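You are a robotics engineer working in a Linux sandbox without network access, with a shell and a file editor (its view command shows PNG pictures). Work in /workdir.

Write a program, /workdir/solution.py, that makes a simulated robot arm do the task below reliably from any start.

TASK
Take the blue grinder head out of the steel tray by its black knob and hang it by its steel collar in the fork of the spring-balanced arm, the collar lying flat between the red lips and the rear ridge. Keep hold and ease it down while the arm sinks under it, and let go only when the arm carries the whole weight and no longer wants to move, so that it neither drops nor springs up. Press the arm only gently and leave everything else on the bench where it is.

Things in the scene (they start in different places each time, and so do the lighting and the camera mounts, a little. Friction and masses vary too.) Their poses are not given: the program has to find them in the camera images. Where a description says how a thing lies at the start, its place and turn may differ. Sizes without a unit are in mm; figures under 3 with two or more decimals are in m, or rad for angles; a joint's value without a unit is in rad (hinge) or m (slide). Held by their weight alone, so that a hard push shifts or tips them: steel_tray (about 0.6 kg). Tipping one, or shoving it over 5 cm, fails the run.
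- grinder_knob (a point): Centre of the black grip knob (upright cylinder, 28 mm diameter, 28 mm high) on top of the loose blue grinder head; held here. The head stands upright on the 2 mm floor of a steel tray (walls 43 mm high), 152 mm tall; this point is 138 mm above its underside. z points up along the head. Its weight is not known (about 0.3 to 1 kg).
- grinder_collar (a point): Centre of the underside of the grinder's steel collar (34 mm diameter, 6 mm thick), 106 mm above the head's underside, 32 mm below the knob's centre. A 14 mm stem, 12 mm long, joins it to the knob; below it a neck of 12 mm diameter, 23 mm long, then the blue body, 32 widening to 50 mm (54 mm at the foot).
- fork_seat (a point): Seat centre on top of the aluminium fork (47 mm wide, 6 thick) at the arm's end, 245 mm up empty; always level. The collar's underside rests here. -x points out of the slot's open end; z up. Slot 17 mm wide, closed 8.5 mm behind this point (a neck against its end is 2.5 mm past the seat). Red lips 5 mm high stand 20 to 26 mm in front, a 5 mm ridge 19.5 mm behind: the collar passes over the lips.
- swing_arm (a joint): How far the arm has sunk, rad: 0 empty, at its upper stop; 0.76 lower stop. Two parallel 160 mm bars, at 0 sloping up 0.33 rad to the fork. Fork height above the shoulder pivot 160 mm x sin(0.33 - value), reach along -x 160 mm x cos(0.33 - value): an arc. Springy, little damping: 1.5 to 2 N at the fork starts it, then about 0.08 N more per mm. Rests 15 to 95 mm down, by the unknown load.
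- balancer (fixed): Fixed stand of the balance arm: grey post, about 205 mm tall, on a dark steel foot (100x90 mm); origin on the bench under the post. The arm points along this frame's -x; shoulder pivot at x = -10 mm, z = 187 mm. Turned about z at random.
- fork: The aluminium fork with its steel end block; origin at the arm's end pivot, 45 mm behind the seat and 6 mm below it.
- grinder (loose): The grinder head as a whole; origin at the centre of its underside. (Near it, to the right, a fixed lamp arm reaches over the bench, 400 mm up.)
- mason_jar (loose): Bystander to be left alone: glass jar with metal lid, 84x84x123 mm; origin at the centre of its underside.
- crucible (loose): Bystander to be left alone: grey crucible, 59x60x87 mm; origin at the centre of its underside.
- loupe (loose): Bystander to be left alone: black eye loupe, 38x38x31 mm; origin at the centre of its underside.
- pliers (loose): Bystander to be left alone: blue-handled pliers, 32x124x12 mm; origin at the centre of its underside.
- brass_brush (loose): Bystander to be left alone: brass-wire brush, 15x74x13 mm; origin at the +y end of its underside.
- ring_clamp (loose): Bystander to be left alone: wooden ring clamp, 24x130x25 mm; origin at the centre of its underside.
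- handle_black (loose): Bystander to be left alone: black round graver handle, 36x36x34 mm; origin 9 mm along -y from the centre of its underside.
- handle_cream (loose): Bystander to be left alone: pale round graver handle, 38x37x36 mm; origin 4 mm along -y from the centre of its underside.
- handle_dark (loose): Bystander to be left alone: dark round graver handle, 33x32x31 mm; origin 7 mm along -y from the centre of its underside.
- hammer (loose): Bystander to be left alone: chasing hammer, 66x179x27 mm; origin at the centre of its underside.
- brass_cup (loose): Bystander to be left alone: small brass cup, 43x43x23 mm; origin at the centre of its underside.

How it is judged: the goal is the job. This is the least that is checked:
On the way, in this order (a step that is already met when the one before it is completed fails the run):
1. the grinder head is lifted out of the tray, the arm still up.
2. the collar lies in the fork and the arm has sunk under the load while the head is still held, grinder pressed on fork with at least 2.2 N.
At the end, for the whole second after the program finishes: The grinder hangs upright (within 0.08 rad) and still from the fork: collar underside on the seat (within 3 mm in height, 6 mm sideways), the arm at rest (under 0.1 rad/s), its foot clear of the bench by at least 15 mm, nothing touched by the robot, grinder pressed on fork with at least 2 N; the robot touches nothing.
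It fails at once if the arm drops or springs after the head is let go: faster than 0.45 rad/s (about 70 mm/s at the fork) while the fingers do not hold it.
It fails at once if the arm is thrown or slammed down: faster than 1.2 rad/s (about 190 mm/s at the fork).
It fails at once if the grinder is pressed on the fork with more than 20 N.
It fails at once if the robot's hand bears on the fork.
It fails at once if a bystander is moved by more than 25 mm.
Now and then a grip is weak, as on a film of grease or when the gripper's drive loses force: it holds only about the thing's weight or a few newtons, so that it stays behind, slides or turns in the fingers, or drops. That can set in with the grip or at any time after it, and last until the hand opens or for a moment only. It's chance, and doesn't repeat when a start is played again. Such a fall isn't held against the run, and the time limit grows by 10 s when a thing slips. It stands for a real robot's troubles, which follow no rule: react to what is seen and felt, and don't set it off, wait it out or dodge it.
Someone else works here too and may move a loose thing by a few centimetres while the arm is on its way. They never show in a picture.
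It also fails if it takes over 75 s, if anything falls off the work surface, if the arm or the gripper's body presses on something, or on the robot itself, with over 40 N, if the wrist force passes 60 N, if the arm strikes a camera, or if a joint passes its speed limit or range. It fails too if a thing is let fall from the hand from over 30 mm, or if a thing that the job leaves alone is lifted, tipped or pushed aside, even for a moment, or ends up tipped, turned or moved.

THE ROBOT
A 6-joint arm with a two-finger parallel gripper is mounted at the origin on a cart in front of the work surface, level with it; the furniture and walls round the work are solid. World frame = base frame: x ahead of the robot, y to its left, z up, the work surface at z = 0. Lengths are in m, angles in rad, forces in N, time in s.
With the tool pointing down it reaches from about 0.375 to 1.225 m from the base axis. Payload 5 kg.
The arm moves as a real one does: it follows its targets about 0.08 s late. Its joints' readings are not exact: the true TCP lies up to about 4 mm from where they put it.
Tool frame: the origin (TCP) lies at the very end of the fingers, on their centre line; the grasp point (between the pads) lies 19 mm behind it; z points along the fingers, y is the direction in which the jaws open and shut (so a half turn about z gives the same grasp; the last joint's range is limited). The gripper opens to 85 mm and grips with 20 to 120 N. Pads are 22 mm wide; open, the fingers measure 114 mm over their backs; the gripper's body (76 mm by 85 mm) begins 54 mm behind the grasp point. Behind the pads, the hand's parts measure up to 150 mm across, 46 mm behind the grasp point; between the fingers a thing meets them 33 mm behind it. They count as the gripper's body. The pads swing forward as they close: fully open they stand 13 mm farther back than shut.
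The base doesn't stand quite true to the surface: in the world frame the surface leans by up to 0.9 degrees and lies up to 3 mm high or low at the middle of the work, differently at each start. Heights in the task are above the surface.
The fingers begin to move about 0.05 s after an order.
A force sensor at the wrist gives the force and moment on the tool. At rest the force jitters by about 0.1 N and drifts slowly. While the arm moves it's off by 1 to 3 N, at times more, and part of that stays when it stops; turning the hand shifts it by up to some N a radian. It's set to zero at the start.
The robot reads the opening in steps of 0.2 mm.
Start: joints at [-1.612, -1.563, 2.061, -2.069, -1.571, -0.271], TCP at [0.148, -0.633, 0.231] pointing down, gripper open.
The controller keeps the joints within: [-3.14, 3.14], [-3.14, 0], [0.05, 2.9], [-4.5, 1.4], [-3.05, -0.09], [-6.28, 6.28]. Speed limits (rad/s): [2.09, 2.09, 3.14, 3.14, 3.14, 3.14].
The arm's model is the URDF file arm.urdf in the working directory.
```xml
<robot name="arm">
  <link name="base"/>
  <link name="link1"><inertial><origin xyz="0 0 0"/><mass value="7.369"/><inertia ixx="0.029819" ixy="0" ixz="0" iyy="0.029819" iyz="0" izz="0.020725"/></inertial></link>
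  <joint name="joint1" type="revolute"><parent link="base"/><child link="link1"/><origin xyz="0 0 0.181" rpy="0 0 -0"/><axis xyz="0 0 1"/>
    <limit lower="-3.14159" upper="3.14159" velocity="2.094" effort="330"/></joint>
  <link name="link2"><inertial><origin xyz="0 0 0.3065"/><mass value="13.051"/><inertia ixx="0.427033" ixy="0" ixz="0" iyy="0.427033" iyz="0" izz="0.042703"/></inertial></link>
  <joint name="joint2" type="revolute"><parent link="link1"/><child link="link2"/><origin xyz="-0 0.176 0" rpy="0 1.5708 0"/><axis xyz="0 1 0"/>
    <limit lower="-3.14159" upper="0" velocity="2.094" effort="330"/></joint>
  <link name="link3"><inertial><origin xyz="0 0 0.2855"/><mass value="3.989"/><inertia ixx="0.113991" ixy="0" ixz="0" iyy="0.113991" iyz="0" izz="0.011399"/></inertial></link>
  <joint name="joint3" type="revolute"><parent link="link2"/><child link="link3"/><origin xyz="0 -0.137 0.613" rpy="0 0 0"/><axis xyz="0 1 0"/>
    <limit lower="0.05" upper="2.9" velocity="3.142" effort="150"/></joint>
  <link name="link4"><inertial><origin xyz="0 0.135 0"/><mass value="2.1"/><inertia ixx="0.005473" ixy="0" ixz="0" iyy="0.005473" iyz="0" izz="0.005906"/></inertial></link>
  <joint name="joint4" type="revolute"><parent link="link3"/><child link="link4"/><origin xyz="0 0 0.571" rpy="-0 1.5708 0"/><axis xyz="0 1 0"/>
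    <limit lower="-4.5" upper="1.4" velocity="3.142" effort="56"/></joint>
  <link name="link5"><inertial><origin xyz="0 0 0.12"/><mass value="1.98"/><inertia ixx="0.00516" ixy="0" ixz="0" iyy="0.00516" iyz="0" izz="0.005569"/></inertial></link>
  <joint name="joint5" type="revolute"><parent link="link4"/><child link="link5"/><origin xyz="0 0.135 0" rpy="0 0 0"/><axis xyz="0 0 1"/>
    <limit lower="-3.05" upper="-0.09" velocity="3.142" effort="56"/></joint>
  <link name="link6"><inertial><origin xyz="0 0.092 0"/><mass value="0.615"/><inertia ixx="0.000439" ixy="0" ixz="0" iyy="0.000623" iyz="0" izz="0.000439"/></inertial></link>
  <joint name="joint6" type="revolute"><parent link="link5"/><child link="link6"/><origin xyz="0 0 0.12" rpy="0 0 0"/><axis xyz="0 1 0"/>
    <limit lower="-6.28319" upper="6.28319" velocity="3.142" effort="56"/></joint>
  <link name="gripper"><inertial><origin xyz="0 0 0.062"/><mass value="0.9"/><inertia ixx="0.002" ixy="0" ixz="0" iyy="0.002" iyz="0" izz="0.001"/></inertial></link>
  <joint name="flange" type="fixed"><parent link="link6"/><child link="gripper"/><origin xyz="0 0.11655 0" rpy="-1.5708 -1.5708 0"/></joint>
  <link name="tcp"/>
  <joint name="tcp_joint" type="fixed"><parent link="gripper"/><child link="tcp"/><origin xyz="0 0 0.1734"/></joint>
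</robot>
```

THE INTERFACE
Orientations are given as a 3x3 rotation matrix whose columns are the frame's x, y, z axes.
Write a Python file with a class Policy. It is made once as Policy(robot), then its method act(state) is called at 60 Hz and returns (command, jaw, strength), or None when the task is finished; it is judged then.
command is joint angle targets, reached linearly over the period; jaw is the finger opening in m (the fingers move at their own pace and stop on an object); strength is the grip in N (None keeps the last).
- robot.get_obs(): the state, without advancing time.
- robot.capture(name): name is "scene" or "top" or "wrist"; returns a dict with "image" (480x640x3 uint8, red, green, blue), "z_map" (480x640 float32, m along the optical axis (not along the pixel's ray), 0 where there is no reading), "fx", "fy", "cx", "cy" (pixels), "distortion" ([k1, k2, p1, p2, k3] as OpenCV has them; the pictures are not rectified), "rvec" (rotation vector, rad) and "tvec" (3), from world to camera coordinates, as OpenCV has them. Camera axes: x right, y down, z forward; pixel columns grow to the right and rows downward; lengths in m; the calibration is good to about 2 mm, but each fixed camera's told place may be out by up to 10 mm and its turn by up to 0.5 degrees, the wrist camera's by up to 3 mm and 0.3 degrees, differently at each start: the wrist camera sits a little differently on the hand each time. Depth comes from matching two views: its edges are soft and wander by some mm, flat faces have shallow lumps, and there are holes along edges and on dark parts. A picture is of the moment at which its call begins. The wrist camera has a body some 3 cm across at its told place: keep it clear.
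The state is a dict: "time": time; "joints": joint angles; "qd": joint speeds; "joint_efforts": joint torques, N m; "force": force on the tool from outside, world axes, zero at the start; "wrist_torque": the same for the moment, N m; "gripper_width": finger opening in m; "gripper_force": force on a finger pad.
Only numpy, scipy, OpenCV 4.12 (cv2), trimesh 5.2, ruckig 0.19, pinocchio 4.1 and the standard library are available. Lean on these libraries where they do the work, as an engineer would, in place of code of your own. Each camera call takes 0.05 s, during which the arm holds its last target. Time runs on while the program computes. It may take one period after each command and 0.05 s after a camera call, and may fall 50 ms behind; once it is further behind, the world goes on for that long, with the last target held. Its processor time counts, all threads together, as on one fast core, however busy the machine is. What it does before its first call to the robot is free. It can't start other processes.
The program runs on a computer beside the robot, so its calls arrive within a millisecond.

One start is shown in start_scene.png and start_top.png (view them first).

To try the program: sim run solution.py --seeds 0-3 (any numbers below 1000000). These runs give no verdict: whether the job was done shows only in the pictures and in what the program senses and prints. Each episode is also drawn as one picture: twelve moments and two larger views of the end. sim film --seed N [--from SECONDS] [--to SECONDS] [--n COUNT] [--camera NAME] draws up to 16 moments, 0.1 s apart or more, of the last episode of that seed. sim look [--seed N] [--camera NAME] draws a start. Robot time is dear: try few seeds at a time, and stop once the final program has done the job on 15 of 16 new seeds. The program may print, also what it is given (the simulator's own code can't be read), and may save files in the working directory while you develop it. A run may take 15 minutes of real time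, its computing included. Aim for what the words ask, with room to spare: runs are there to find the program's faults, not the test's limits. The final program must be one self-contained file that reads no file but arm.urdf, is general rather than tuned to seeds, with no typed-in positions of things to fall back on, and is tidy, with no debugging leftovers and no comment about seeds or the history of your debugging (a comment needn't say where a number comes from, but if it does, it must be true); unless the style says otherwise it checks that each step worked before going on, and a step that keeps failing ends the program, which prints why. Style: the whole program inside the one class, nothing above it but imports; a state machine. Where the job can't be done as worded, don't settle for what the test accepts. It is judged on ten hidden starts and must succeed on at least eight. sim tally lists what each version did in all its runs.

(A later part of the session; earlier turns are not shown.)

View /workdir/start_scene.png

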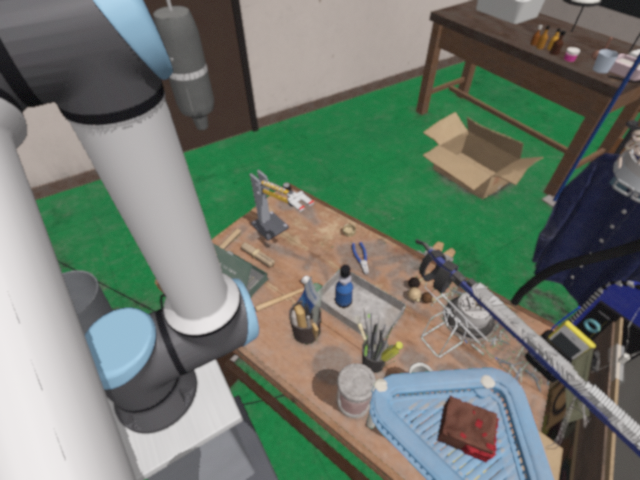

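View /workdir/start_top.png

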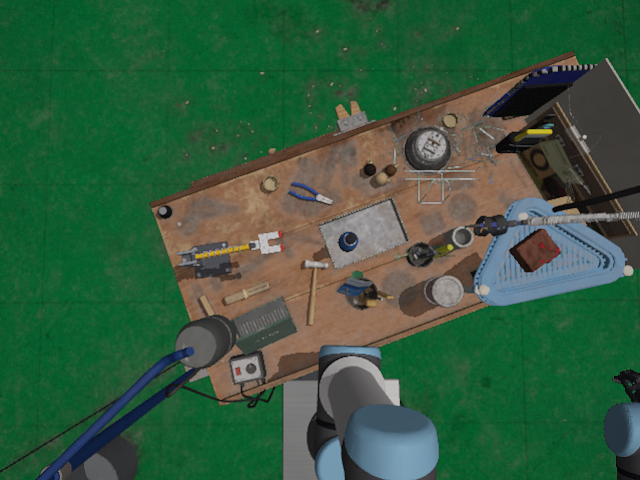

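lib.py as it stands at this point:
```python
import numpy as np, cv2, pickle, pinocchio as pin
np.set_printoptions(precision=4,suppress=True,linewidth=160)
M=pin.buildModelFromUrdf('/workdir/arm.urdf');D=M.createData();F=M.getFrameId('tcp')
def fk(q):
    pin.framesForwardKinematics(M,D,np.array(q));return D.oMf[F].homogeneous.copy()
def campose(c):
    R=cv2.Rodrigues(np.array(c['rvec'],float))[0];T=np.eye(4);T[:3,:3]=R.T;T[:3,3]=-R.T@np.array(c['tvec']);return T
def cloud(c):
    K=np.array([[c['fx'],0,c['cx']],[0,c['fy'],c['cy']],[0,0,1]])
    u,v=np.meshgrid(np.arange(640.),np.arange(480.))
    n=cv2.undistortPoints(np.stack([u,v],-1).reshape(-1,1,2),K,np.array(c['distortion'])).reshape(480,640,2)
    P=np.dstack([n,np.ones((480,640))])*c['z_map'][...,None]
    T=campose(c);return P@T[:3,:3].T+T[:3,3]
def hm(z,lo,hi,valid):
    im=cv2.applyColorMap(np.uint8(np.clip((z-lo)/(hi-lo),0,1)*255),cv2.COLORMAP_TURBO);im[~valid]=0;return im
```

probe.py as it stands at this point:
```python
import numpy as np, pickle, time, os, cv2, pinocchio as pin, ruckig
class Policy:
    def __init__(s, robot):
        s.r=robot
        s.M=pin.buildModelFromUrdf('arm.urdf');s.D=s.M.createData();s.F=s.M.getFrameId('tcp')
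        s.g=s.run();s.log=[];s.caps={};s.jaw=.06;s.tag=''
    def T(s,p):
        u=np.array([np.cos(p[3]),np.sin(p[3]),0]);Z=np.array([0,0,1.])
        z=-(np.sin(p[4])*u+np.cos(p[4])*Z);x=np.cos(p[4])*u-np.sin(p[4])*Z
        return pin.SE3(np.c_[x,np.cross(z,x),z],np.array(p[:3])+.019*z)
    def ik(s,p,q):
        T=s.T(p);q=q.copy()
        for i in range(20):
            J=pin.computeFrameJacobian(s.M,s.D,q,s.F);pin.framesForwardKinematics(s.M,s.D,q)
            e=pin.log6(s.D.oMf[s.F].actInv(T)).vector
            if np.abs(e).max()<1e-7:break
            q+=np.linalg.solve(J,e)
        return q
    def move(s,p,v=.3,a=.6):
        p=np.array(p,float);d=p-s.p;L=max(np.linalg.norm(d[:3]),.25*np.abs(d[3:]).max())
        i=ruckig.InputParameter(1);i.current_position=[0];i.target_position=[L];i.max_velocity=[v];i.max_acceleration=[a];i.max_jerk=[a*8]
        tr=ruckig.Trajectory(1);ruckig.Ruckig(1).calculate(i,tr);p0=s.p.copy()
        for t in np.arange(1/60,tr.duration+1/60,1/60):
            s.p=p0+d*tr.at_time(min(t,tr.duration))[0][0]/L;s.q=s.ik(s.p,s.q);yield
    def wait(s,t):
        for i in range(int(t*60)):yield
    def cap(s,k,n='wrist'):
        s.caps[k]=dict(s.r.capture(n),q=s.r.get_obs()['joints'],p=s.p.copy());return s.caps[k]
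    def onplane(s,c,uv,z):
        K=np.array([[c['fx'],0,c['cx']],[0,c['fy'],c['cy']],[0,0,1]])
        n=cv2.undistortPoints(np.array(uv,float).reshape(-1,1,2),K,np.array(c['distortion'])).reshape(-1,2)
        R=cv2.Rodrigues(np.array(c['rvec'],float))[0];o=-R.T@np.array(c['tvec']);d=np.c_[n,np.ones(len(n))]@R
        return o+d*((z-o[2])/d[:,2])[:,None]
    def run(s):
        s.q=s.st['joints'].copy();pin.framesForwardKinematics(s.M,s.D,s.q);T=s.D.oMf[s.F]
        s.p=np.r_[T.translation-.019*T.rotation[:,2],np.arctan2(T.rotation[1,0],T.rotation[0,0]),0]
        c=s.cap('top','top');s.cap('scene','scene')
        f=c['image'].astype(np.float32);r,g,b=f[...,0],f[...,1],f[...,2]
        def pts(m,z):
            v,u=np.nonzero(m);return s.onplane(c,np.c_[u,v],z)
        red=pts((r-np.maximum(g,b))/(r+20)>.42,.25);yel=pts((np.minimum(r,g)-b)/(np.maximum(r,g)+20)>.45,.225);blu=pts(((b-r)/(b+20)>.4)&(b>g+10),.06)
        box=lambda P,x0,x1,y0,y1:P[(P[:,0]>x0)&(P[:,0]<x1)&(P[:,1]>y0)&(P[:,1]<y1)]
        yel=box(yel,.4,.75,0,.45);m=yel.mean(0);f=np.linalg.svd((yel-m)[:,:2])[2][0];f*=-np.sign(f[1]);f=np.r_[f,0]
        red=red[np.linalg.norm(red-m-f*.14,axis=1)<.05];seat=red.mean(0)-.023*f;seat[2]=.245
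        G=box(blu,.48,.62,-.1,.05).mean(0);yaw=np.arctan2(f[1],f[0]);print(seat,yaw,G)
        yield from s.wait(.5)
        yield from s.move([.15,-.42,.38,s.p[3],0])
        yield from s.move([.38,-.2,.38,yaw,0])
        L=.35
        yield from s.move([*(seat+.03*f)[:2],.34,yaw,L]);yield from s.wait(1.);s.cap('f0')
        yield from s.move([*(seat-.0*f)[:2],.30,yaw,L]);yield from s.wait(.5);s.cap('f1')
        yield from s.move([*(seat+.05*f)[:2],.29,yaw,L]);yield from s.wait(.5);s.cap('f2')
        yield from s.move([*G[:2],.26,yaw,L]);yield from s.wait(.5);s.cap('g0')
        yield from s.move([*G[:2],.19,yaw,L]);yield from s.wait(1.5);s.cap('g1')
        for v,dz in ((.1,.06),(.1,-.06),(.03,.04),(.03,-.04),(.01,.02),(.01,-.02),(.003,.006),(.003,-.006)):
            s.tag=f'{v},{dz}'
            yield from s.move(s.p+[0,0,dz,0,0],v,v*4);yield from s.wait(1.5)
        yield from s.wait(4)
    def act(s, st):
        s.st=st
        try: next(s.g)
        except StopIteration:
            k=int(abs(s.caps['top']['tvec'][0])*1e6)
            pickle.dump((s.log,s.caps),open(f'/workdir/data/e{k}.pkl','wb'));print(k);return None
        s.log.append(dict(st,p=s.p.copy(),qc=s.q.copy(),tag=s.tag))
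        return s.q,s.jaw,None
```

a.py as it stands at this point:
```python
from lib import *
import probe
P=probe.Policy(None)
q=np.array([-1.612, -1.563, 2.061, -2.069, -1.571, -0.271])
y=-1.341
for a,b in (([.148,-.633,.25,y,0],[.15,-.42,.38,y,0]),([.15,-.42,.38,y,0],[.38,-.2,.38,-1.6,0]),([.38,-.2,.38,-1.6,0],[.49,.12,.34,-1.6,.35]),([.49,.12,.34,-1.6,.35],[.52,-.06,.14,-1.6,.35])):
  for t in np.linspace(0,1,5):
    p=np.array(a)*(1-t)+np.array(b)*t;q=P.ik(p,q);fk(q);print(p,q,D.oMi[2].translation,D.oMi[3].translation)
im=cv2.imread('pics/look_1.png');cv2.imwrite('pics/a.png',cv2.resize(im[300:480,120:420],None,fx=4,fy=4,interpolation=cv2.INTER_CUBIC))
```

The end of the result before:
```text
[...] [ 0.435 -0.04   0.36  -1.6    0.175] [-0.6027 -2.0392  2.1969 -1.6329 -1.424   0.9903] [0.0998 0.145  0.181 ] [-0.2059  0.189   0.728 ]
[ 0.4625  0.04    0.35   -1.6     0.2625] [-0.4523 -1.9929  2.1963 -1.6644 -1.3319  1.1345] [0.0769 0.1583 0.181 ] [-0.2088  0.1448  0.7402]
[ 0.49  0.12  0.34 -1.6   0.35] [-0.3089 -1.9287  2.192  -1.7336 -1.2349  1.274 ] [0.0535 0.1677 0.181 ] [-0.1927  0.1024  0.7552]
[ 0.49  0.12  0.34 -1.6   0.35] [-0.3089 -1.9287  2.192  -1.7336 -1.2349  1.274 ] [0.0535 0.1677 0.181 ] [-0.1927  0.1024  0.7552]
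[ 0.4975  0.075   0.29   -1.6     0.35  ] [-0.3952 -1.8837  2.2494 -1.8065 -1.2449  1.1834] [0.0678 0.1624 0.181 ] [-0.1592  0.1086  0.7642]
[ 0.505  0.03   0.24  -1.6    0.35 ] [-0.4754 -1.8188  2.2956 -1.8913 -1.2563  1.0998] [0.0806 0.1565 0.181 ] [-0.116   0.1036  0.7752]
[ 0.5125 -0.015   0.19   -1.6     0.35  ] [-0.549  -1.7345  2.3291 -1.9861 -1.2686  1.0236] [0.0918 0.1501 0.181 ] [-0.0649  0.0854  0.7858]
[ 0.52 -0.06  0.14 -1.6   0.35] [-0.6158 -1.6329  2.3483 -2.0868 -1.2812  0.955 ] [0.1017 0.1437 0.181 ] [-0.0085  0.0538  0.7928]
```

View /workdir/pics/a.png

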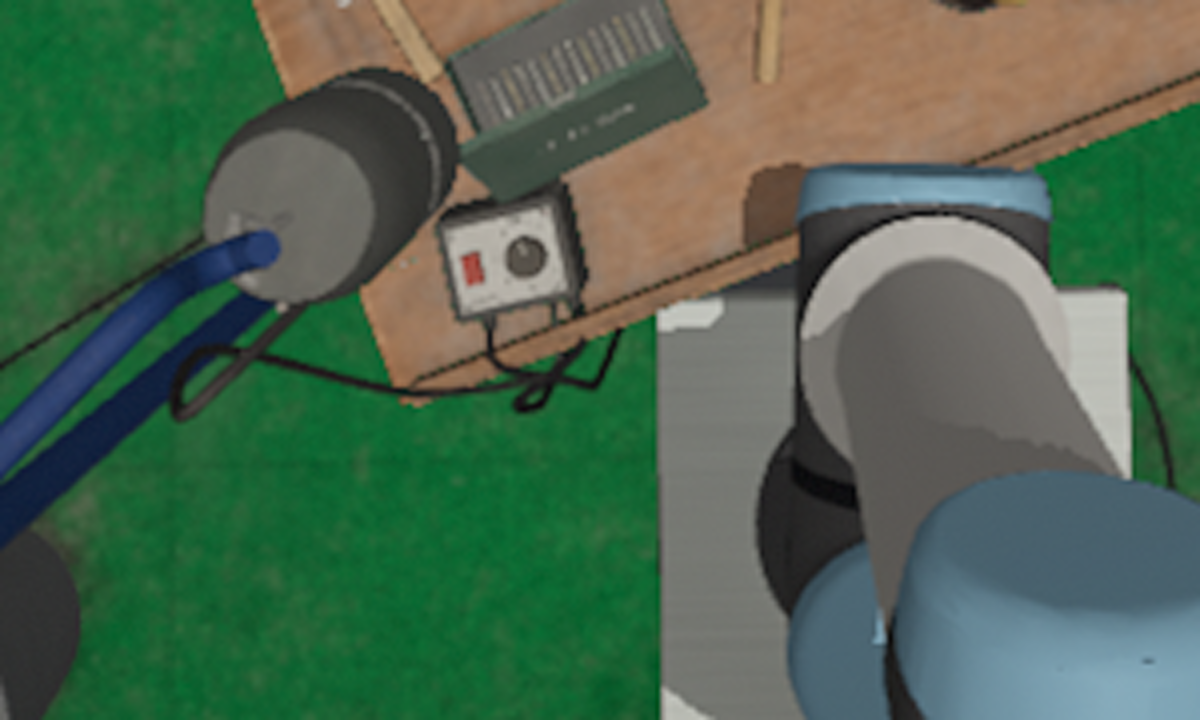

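```bash
cd /workdir; cat > a.py <<'E'
from lib import *
import probe
from scipy.spatial import cKDTree
P=probe.Policy(None)
caps=[(2,(0,0,0),(0,0,.613),.07),(3,(0,.14,0),(0,0,0),.065),(3,(0,0,0),(0,0,.571),.045),(4,(0,-.02,0),(0,.135,0),.048),(5,(0,0,-.03),(0,0,.12),.048),(6,(0,-.02,0),(0,.11,0),.048),(6,(0,.11,0),(0,.22,0),.06),(6,(0,.22,0),(0,.27,0),.04)]
def sph(q):
    T=fk(q);o=[]
    for k,(j,a,b,r) in enumerate(caps):
        for t in np.linspace(0,1,10): o.append([*D.oMi[j].act(np.array(a)*(1-t)+np.array(b)*t),r,k])
    o.append([*(T@[.083,.021,-.141,1])[:3],.025,8])
    return np.array(o)
q0=np.array([-1.612, -1.563, 2.061, -2.069, -1.571, -0.271])
d=pickle.load(open('data/p1.pkl','rb'))
pts=[]
for n in ('top','scene'):
    c=d[n];z=c['z_map'];k=np.ones((3,3));ok=(cv2.erode(z,k)>0)&(cv2.dilate(z,k)-cv2.erode(z,k)<.04);X=cloud(c)[ok];pts.append(X[(X[:,2]>.05)&(np.hypot(X[:,0],X[:,1])<1)&(np.hypot(X[:,0],X[:,1])>.3)])
X=np.vstack(pts);S=sph(q0)
for s in S: X=X[np.linalg.norm(X-s[:3],axis=1)>s[3]+.05]
t=cKDTree(X);q=q0;y=-1.341
W=[[.148,-.633,.25,y,0],[.2,-.58,.35,y,0],[.37,-.39,.35,-1.5,0],[.41,-.16,.35,-1.6,0],[.49,.12,.34,-1.6,.35]]
for a,b in zip(W,W[1:]):
  for u in np.linspace(0,1,5):
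    p=np.array(a)*(1-u)+np.array(b)*u;q=P.ik(p,q);S=sph(q);dd=t.query(S[:,:3])[0]-S[:,3]
    print(p,np.array([dd[S[:,4]==k].min() for k in range(9)]).round(3),S[9,:3])
E
python3 a.py
sed -i 's/yield from s.move(\[.15,-.42,.38,s.p\[3\],0\])/yield from s.move([.2,-.58,.35,s.p[3],0]);yield from s.move([.37,-.39,.35,-1.5,0])/; s/\[.38,-.2,.38,yaw,0\]/[.41,-.16,.35,yaw,0]/' probe.py
```

```text
[ 0.148 -0.633  0.25  -1.341  0.   ] [0.117 0.214 0.319 0.332 0.328 0.283 0.221 0.229 0.305] [ 0.1756 -0.0121  0.794 ]
[ 0.161  -0.6198  0.275  -1.341   0.    ] [0.118 0.192 0.305 0.344 0.339 0.285 0.214 0.218 0.302] [0.1763 0.0145 0.7937]
[ 0.174  -0.6065  0.3    -1.341   0.    ] [0.119 0.173 0.293 0.34  0.334 0.291 0.212 0.21  0.303] [0.176  0.0397 0.7927]
[ 0.187  -0.5932  0.325  -1.341   0.    ] [0.12  0.157 0.283 0.333 0.33  0.299 0.212 0.206 0.306] [0.1747 0.0632 0.7911]
[ 0.2   -0.58   0.35  -1.341  0.   ] [0.122 0.143 0.275 0.323 0.322 0.306 0.216 0.206 0.313] [0.1724 0.0851 0.7891]
[ 0.2   -0.58   0.35  -1.341  0.   ] [0.122 0.143 0.275 0.323 0.322 0.306 0.216 0.206 0.313] [0.1724 0.0851 0.7891]
[ 0.2425 -0.5325  0.35   -1.3807  0.    ] [0.108 0.125 0.269 0.288 0.285 0.262 0.176 0.161 0.284] [0.1611 0.1296 0.7843]
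[ 0.285  -0.485   0.35   -1.4205  0.    ] [0.104 0.121 0.272 0.261 0.238 0.218 0.143 0.123 0.246] [0.1431 0.1684 0.7792]
[ 0.3275 -0.4375  0.35   -1.4603  0.    ] [0.11  0.132 0.271 0.242 0.19  0.169 0.122 0.096 0.205] [0.1196 0.1993 0.7749]
[ 0.37 -0.39  0.35 -1.5   0.  ] [0.108 0.137 0.28  0.216 0.15  0.124 0.101 0.081 0.165] [0.0926 0.2205 0.7722]
[ 0.37 -0.39  0.35 -1.5   0.  ] [0.108 0.137 0.28  0.216 0.15  0.124 0.101 0.081 0.165] [0.0926 0.2205 0.7722]
[ 0.38   -0.3325  0.35   -1.525   0.    ] [0.107 0.125 0.276 0.216 0.157 0.11  0.081 0.083 0.147] [0.0587 0.2596 0.7606]
[ 0.39  -0.275  0.35  -1.55   0.   ] [0.108 0.128 0.287 0.227 0.166 0.096 0.067 0.089 0.135] [0.0189 0.2908 0.7483]
[ 0.4    -0.2175  0.35   -1.575   0.    ] [0.111 0.153 0.292 0.245 0.164 0.095 0.065 0.086 0.119] [-0.0258  0.3115  0.7369]
[ 0.41 -0.16  0.35 -1.6   0.  ] [0.106 0.193 0.287 0.232 0.175 0.114 0.084 0.104 0.111] [-0.0733  0.3195  0.728 ]
[ 0.41 -0.16  0.35 -1.6   0.  ] [0.106 0.193 0.287 0.232 0.175 0.114 0.084 0.104 0.111] [-0.0733  0.3195  0.728 ]
[ 0.43   -0.09    0.3475 -1.6     0.0875] [0.103 0.229 0.276 0.196 0.179 0.14  0.119 0.142 0.113] [-0.1067  0.3061  0.7303]
[ 0.45  -0.02   0.345 -1.6    0.175] [0.104 0.261 0.259 0.162 0.147 0.178 0.163 0.137 0.137] [-0.132   0.285   0.7361]
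[ 0.47    0.05    0.3425 -1.6     0.2625] [0.109 0.286 0.237 0.13  0.116 0.193 0.123 0.098 0.178] [-0.1472  0.2595  0.7447]
[ 0.49  0.12  0.34 -1.6   0.35] [0.117 0.302 0.212 0.1   0.086 0.161 0.087 0.057 0.207] [-0.1511  0.233   0.7552]
```

```bash
cd /workdir; time sim run probe.py --seeds 1-2; ls data
```

```text
seed 1: ran (46.13 s)
  peaks (forces smoothed over 0.04 s; joint_speed as a share of its limit): {'wrist_N': 0.93, 'joint_speed': 0.26}
  printed:
    [0.49366113 0.14735397 0.245     ] -1.766177894487041 [ 0.56005308 -0.05752111  0.06      ]
    84849
seed 2: ran (46.12 s)
  peaks (forces smoothed over 0.04 s; joint_speed as a share of its limit): {'wrist_N': 0.94, 'joint_speed': 0.25}
  printed:
    [0.49791033 0.16155084 0.245     ] -1.4658871084163996 [ 0.56049188 -0.02708086  0.06      ]
    93314
seed 1 drawn, picture: /workdir/pics/film_8_1.png
seed 2 drawn, picture: /workdir/pics/film_8_2.png
2 run
e84849.pkl
e93314.pkl
p0.pkl
p1.pkl
p2.pkl
p3.pkl

real	1m15.873s
user	0m0.045s
sys	0m0.004s
```

```bash
cd /workdir; cat >> lib.py <<'E'
def plot(t,series,W=1700,H=220):
    out=[]
    for name,Y in series:
        Y=np.array(Y,float).reshape(len(t),-1);im=np.full((H,W,3),255,np.uint8);lo,hi=np.nanmin(Y),np.nanmax(Y)+1e-9
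        X=(np.array(t)-t[0])/(t[-1]-t[0])*(W-70)+65
        st=10**np.floor(np.log10((hi-lo)/2)); st*= 2 if (hi-lo)/st>10 else 1
        for g in np.arange(np.ceil(lo/st)*st,hi,st):
            y=int(H-10-(g-lo)/(hi-lo)*(H-20));cv2.line(im,(60,y),(W,y),(220,220,220));cv2.putText(im,'%.4g'%round(g,6),(0,y+4),0,.4,(0,0,0))
        for g in np.arange(np.ceil(t[0]),t[-1],1 if t[-1]-t[0]<25 else 2):
            x=int((g-t[0])/(t[-1]-t[0])*(W-70)+65);cv2.line(im,(x,0),(x,H),(230,230,230));cv2.putText(im,'%d'%g,(x,H-2),0,.35,(0,0,0))
        for y,col in zip(Y.T,((0,0,220),(0,160,0),(220,0,0),(0,0,0),(200,0,200),(0,180,180))):
            cv2.polylines(im,[np.int32(np.c_[X,H-10-(np.nan_to_num(y,nan=lo)-lo)/(hi-lo)*(H-20)])],False,col)
        cv2.putText(im,name,(70,14),0,.5,(0,0,0));out.append(im)
    return np.vstack(out)
E
cat > a.py <<'E'
from lib import *
o=[];ims=[]
for f in ('e84849','e93314'):
    L,C=pickle.load(open(f'data/{f}.pkl','rb'));g=lambda k:np.array([l[k] for l in L]);t=g('time')
    tau=np.array([l['joint_efforts']-pin.computeGeneralizedGravity(M,D,l['joints']) for l in L])
    o.append(plot(t,[('z',g('p')[:,2]),('F',g('force')),('T',g('wrist_torque')),('tau',tau[:,1:4])]))
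    ims.append(C)
cv2.imwrite('pics/a.png',np.vstack(o))
C=ims[0];r=[]
for k in ('f0','f1','f2','g0','g1'):
    c=C[k];r.append(np.vstack([c['image'][...,::-1],hm(cloud(c)[...,2],0,.3,c['z_map']>0)]))
r.append(np.vstack([ims[1]['f0']['image'][...,::-1],ims[1]['g1']['image'][...,::-1]]))
cv2.imwrite('pics/b.png',np.vstack([np.hstack(r[:3]),np.hstack(r[3:])]))
E
python3 a.py
```

View /workdir/pics/a.png

View /workdir/pics/b.png

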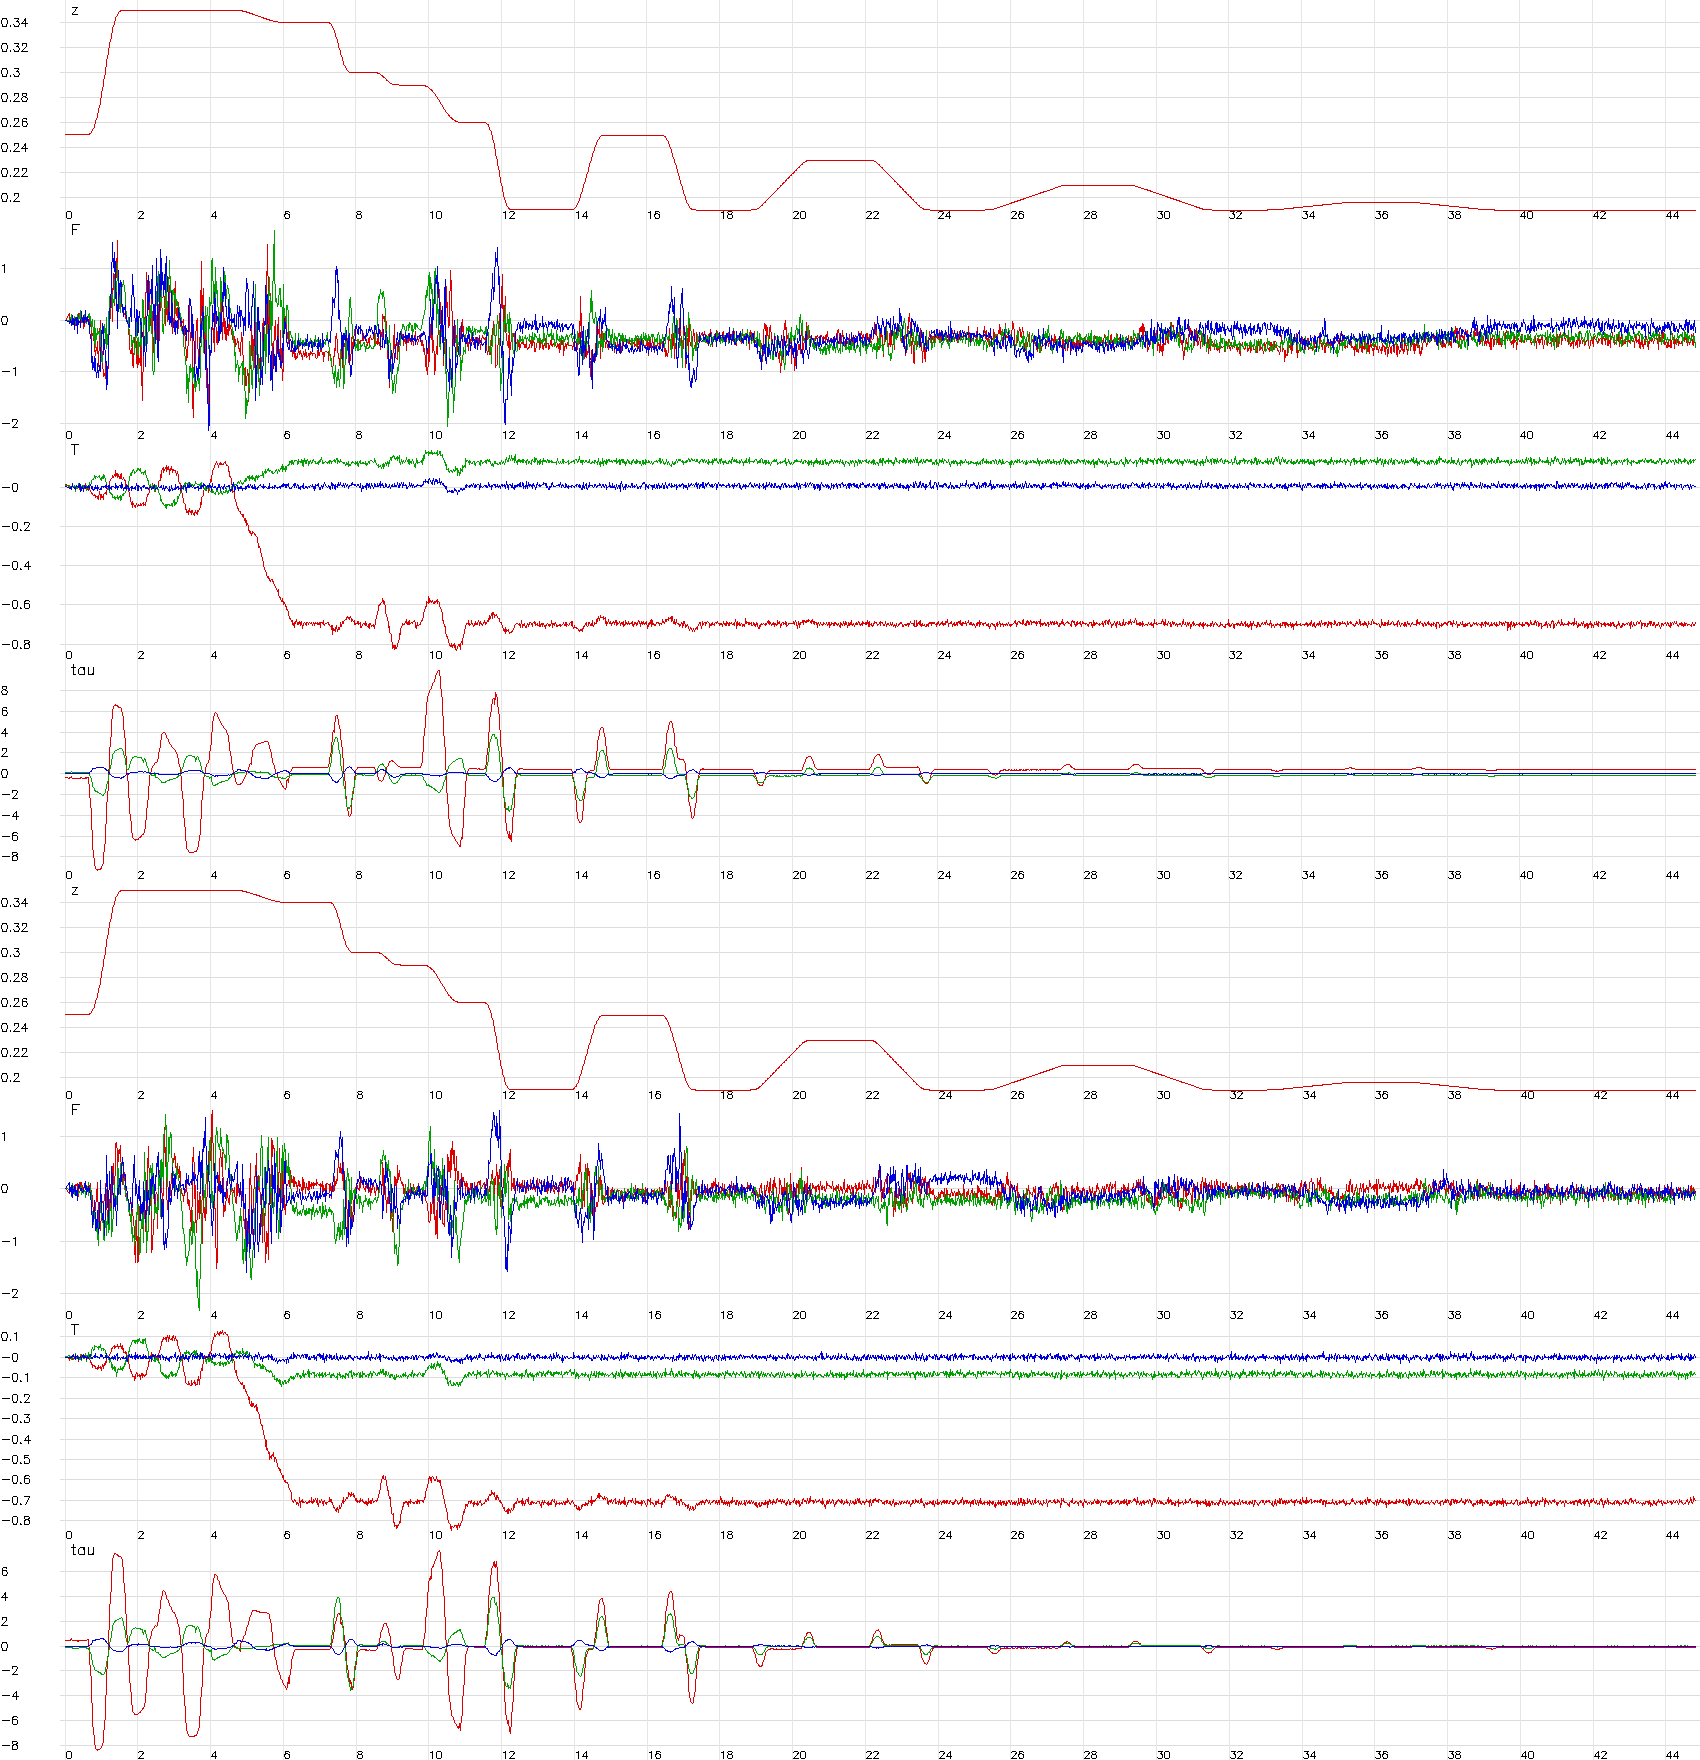

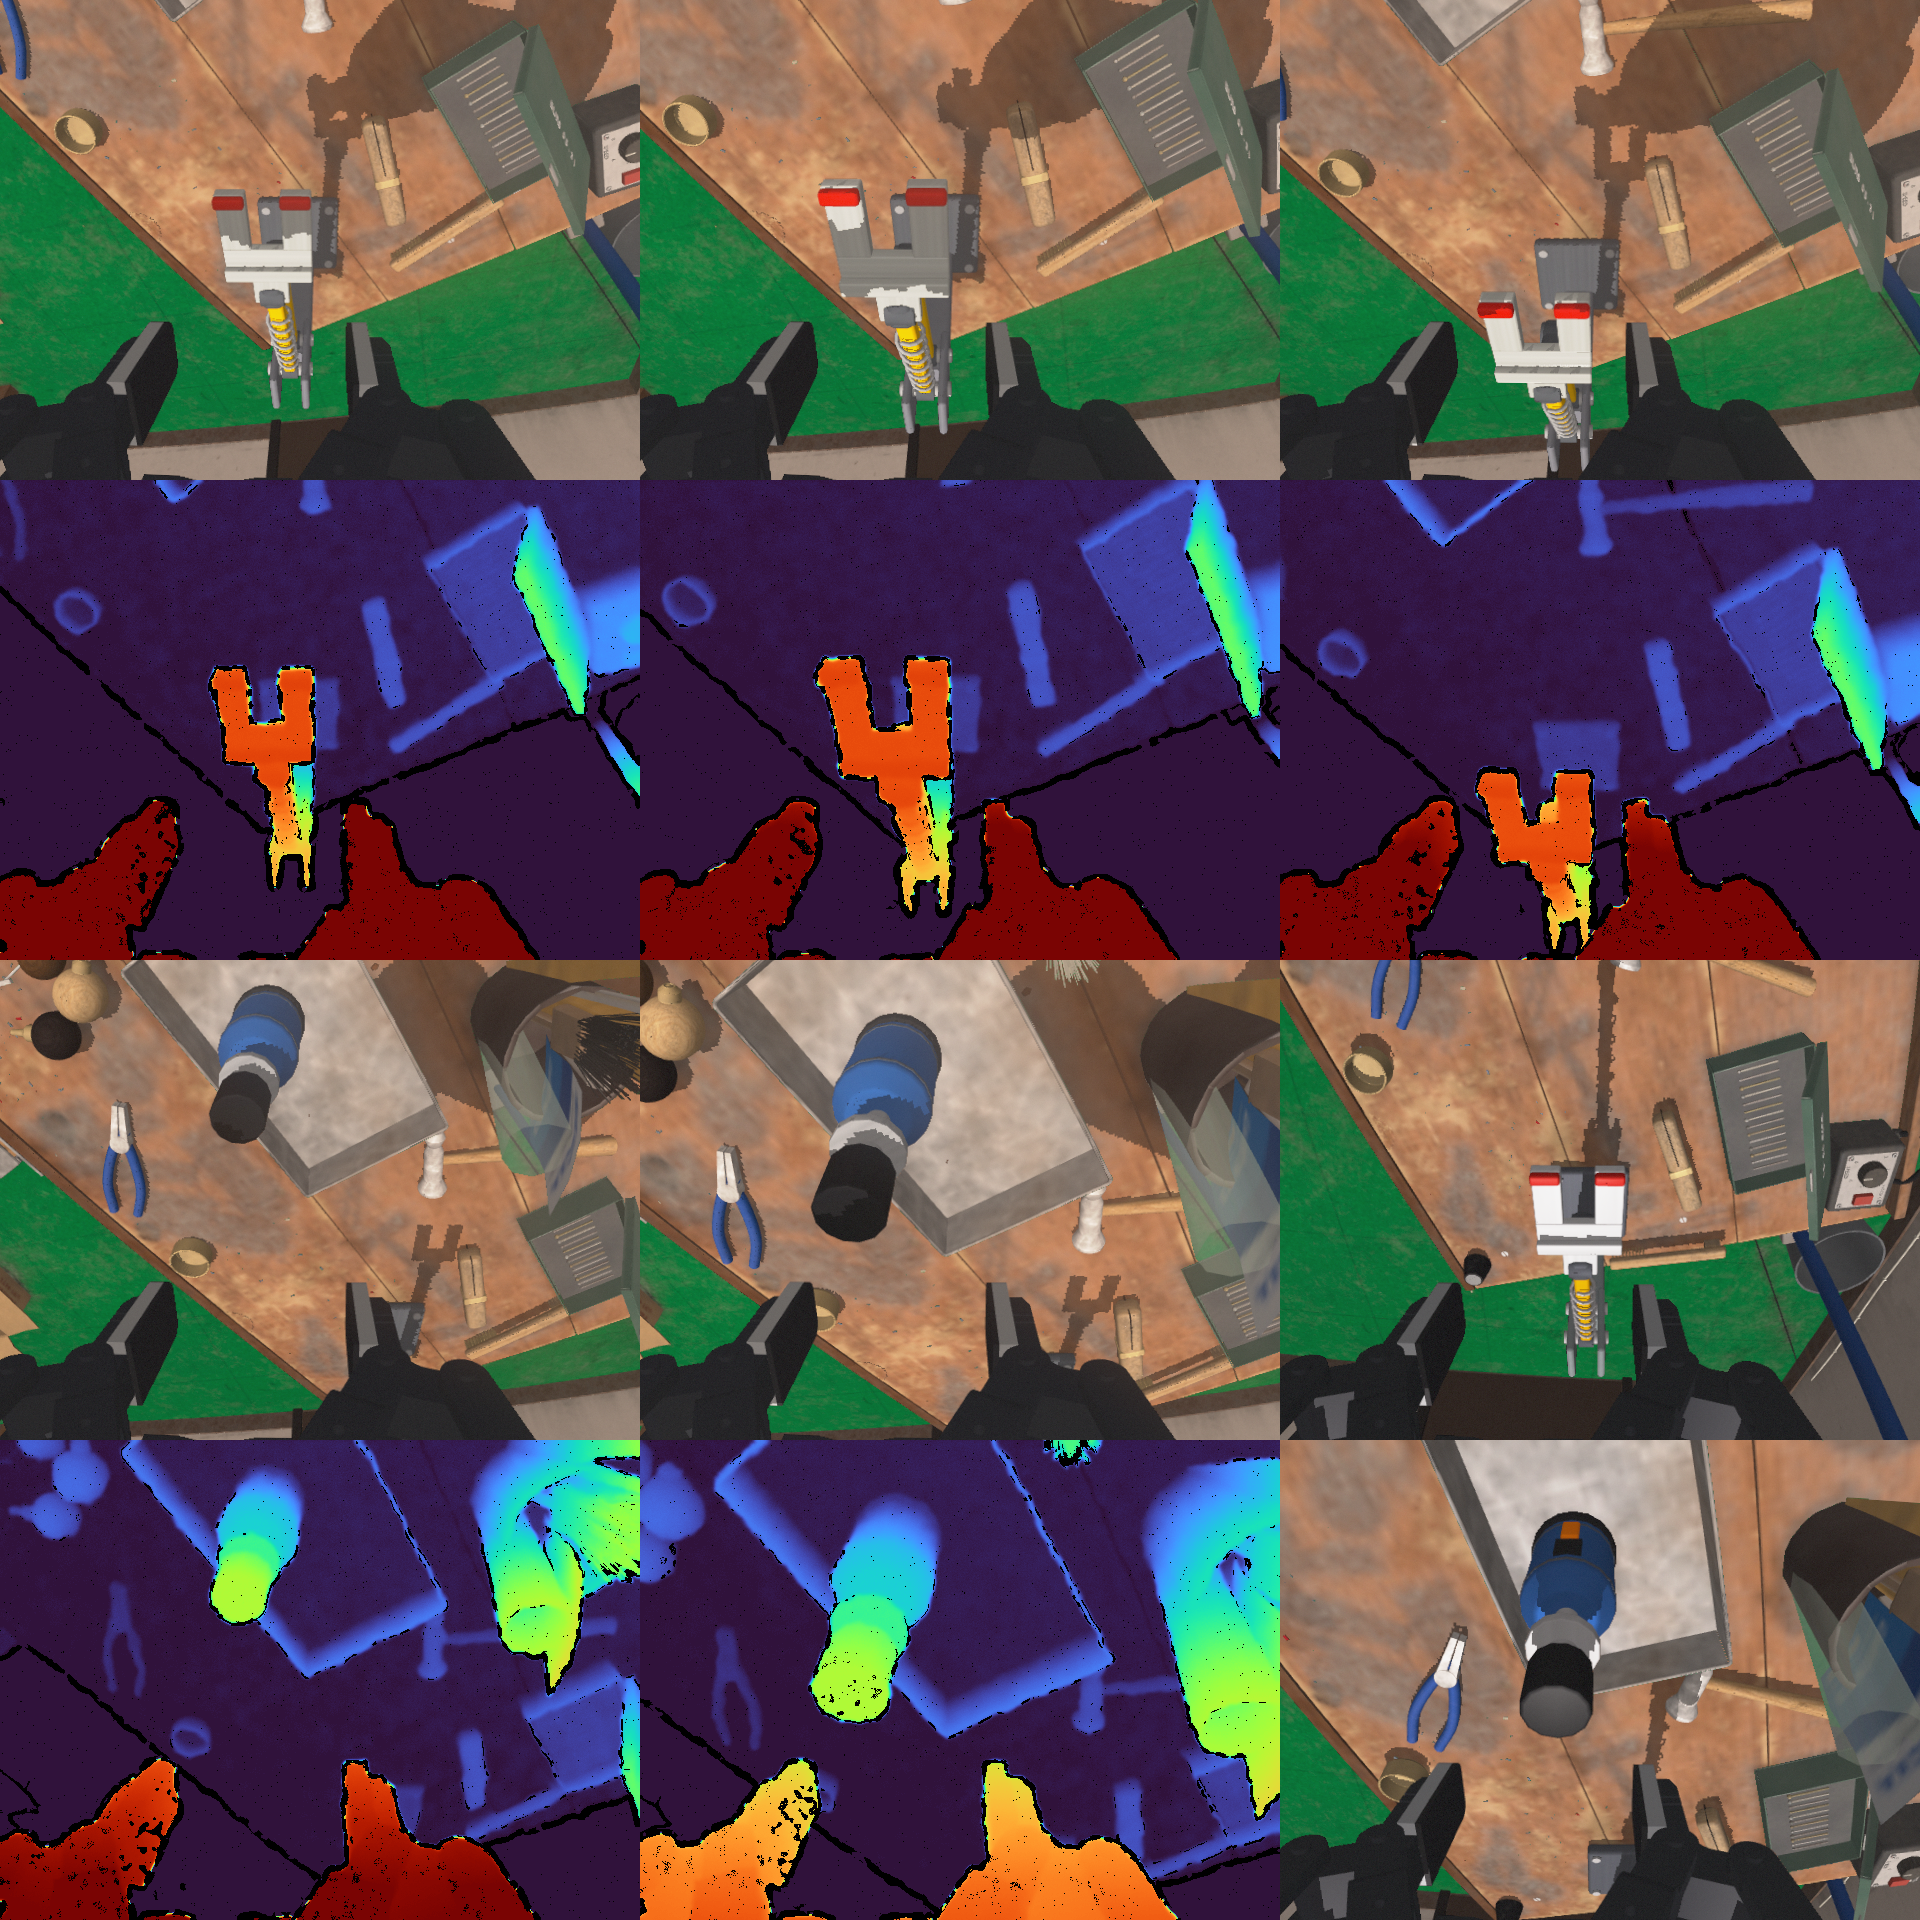

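```bash
cd /workdir; cat > a.py <<'E'
from lib import *
o=[]
for f in ('e84849','e93314'):
    L,C=pickle.load(open(f'data/{f}.pkl','rb'));L=[l for l in L if l['time']>12.5];g=lambda k:np.array([l[k] for l in L]);t=g('time')
    tau=np.array([l['joint_efforts']-pin.computeGeneralizedGravity(M,D,l['joints']) for l in L])
    W=np.array([-np.linalg.solve(pin.computeFrameJacobian(M,D,l['joints'],F,pin.LOCAL_WORLD_ALIGNED).T,x) for l,x in zip(L,tau)])
    from scipy.ndimage import uniform_filter1d as uf
    o.append(plot(t,[('z',g('p')[:,2]),('F',uf(g('force'),20,axis=0)),('W',np.clip(W[:,:3]-W[-1,:3],-.6,.6)),('tau',np.clip(tau-tau[-1],-.2,.2))]))
    print(tau[-100:].std(0),W[-100:].mean(0),W[-100:].std(0),g('force')[-100:].std(0))
    print((g('joints')-g('qc'))[-1])
cv2.imwrite('pics/a.png',np.vstack(o))
E
python3 a.py
```

View /workdir/pics/a.png

```text
[0.0039 0.0042 0.0035 0.0038 0.0037 0.0035] [-0.9105  0.414   0.3755 -0.1207 -0.1943 -0.0784] [0.0116 0.0086 0.0106 0.0041 0.0051 0.0037] [0.0762 0.0685 0.0724]
[-0. -0.  0.  0. -0.  0.]
[0.0044 0.004  0.0036 0.0036 0.0037 0.0037] [ 0.5725  0.6743 -0.066  -0.1469  0.1518  0.0605] [0.0118 0.0099 0.0107 0.0044 0.0045 0.0038] [0.0767 0.0696 0.0771]
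[-0. -0.  0.  0. -0. -0.]
```

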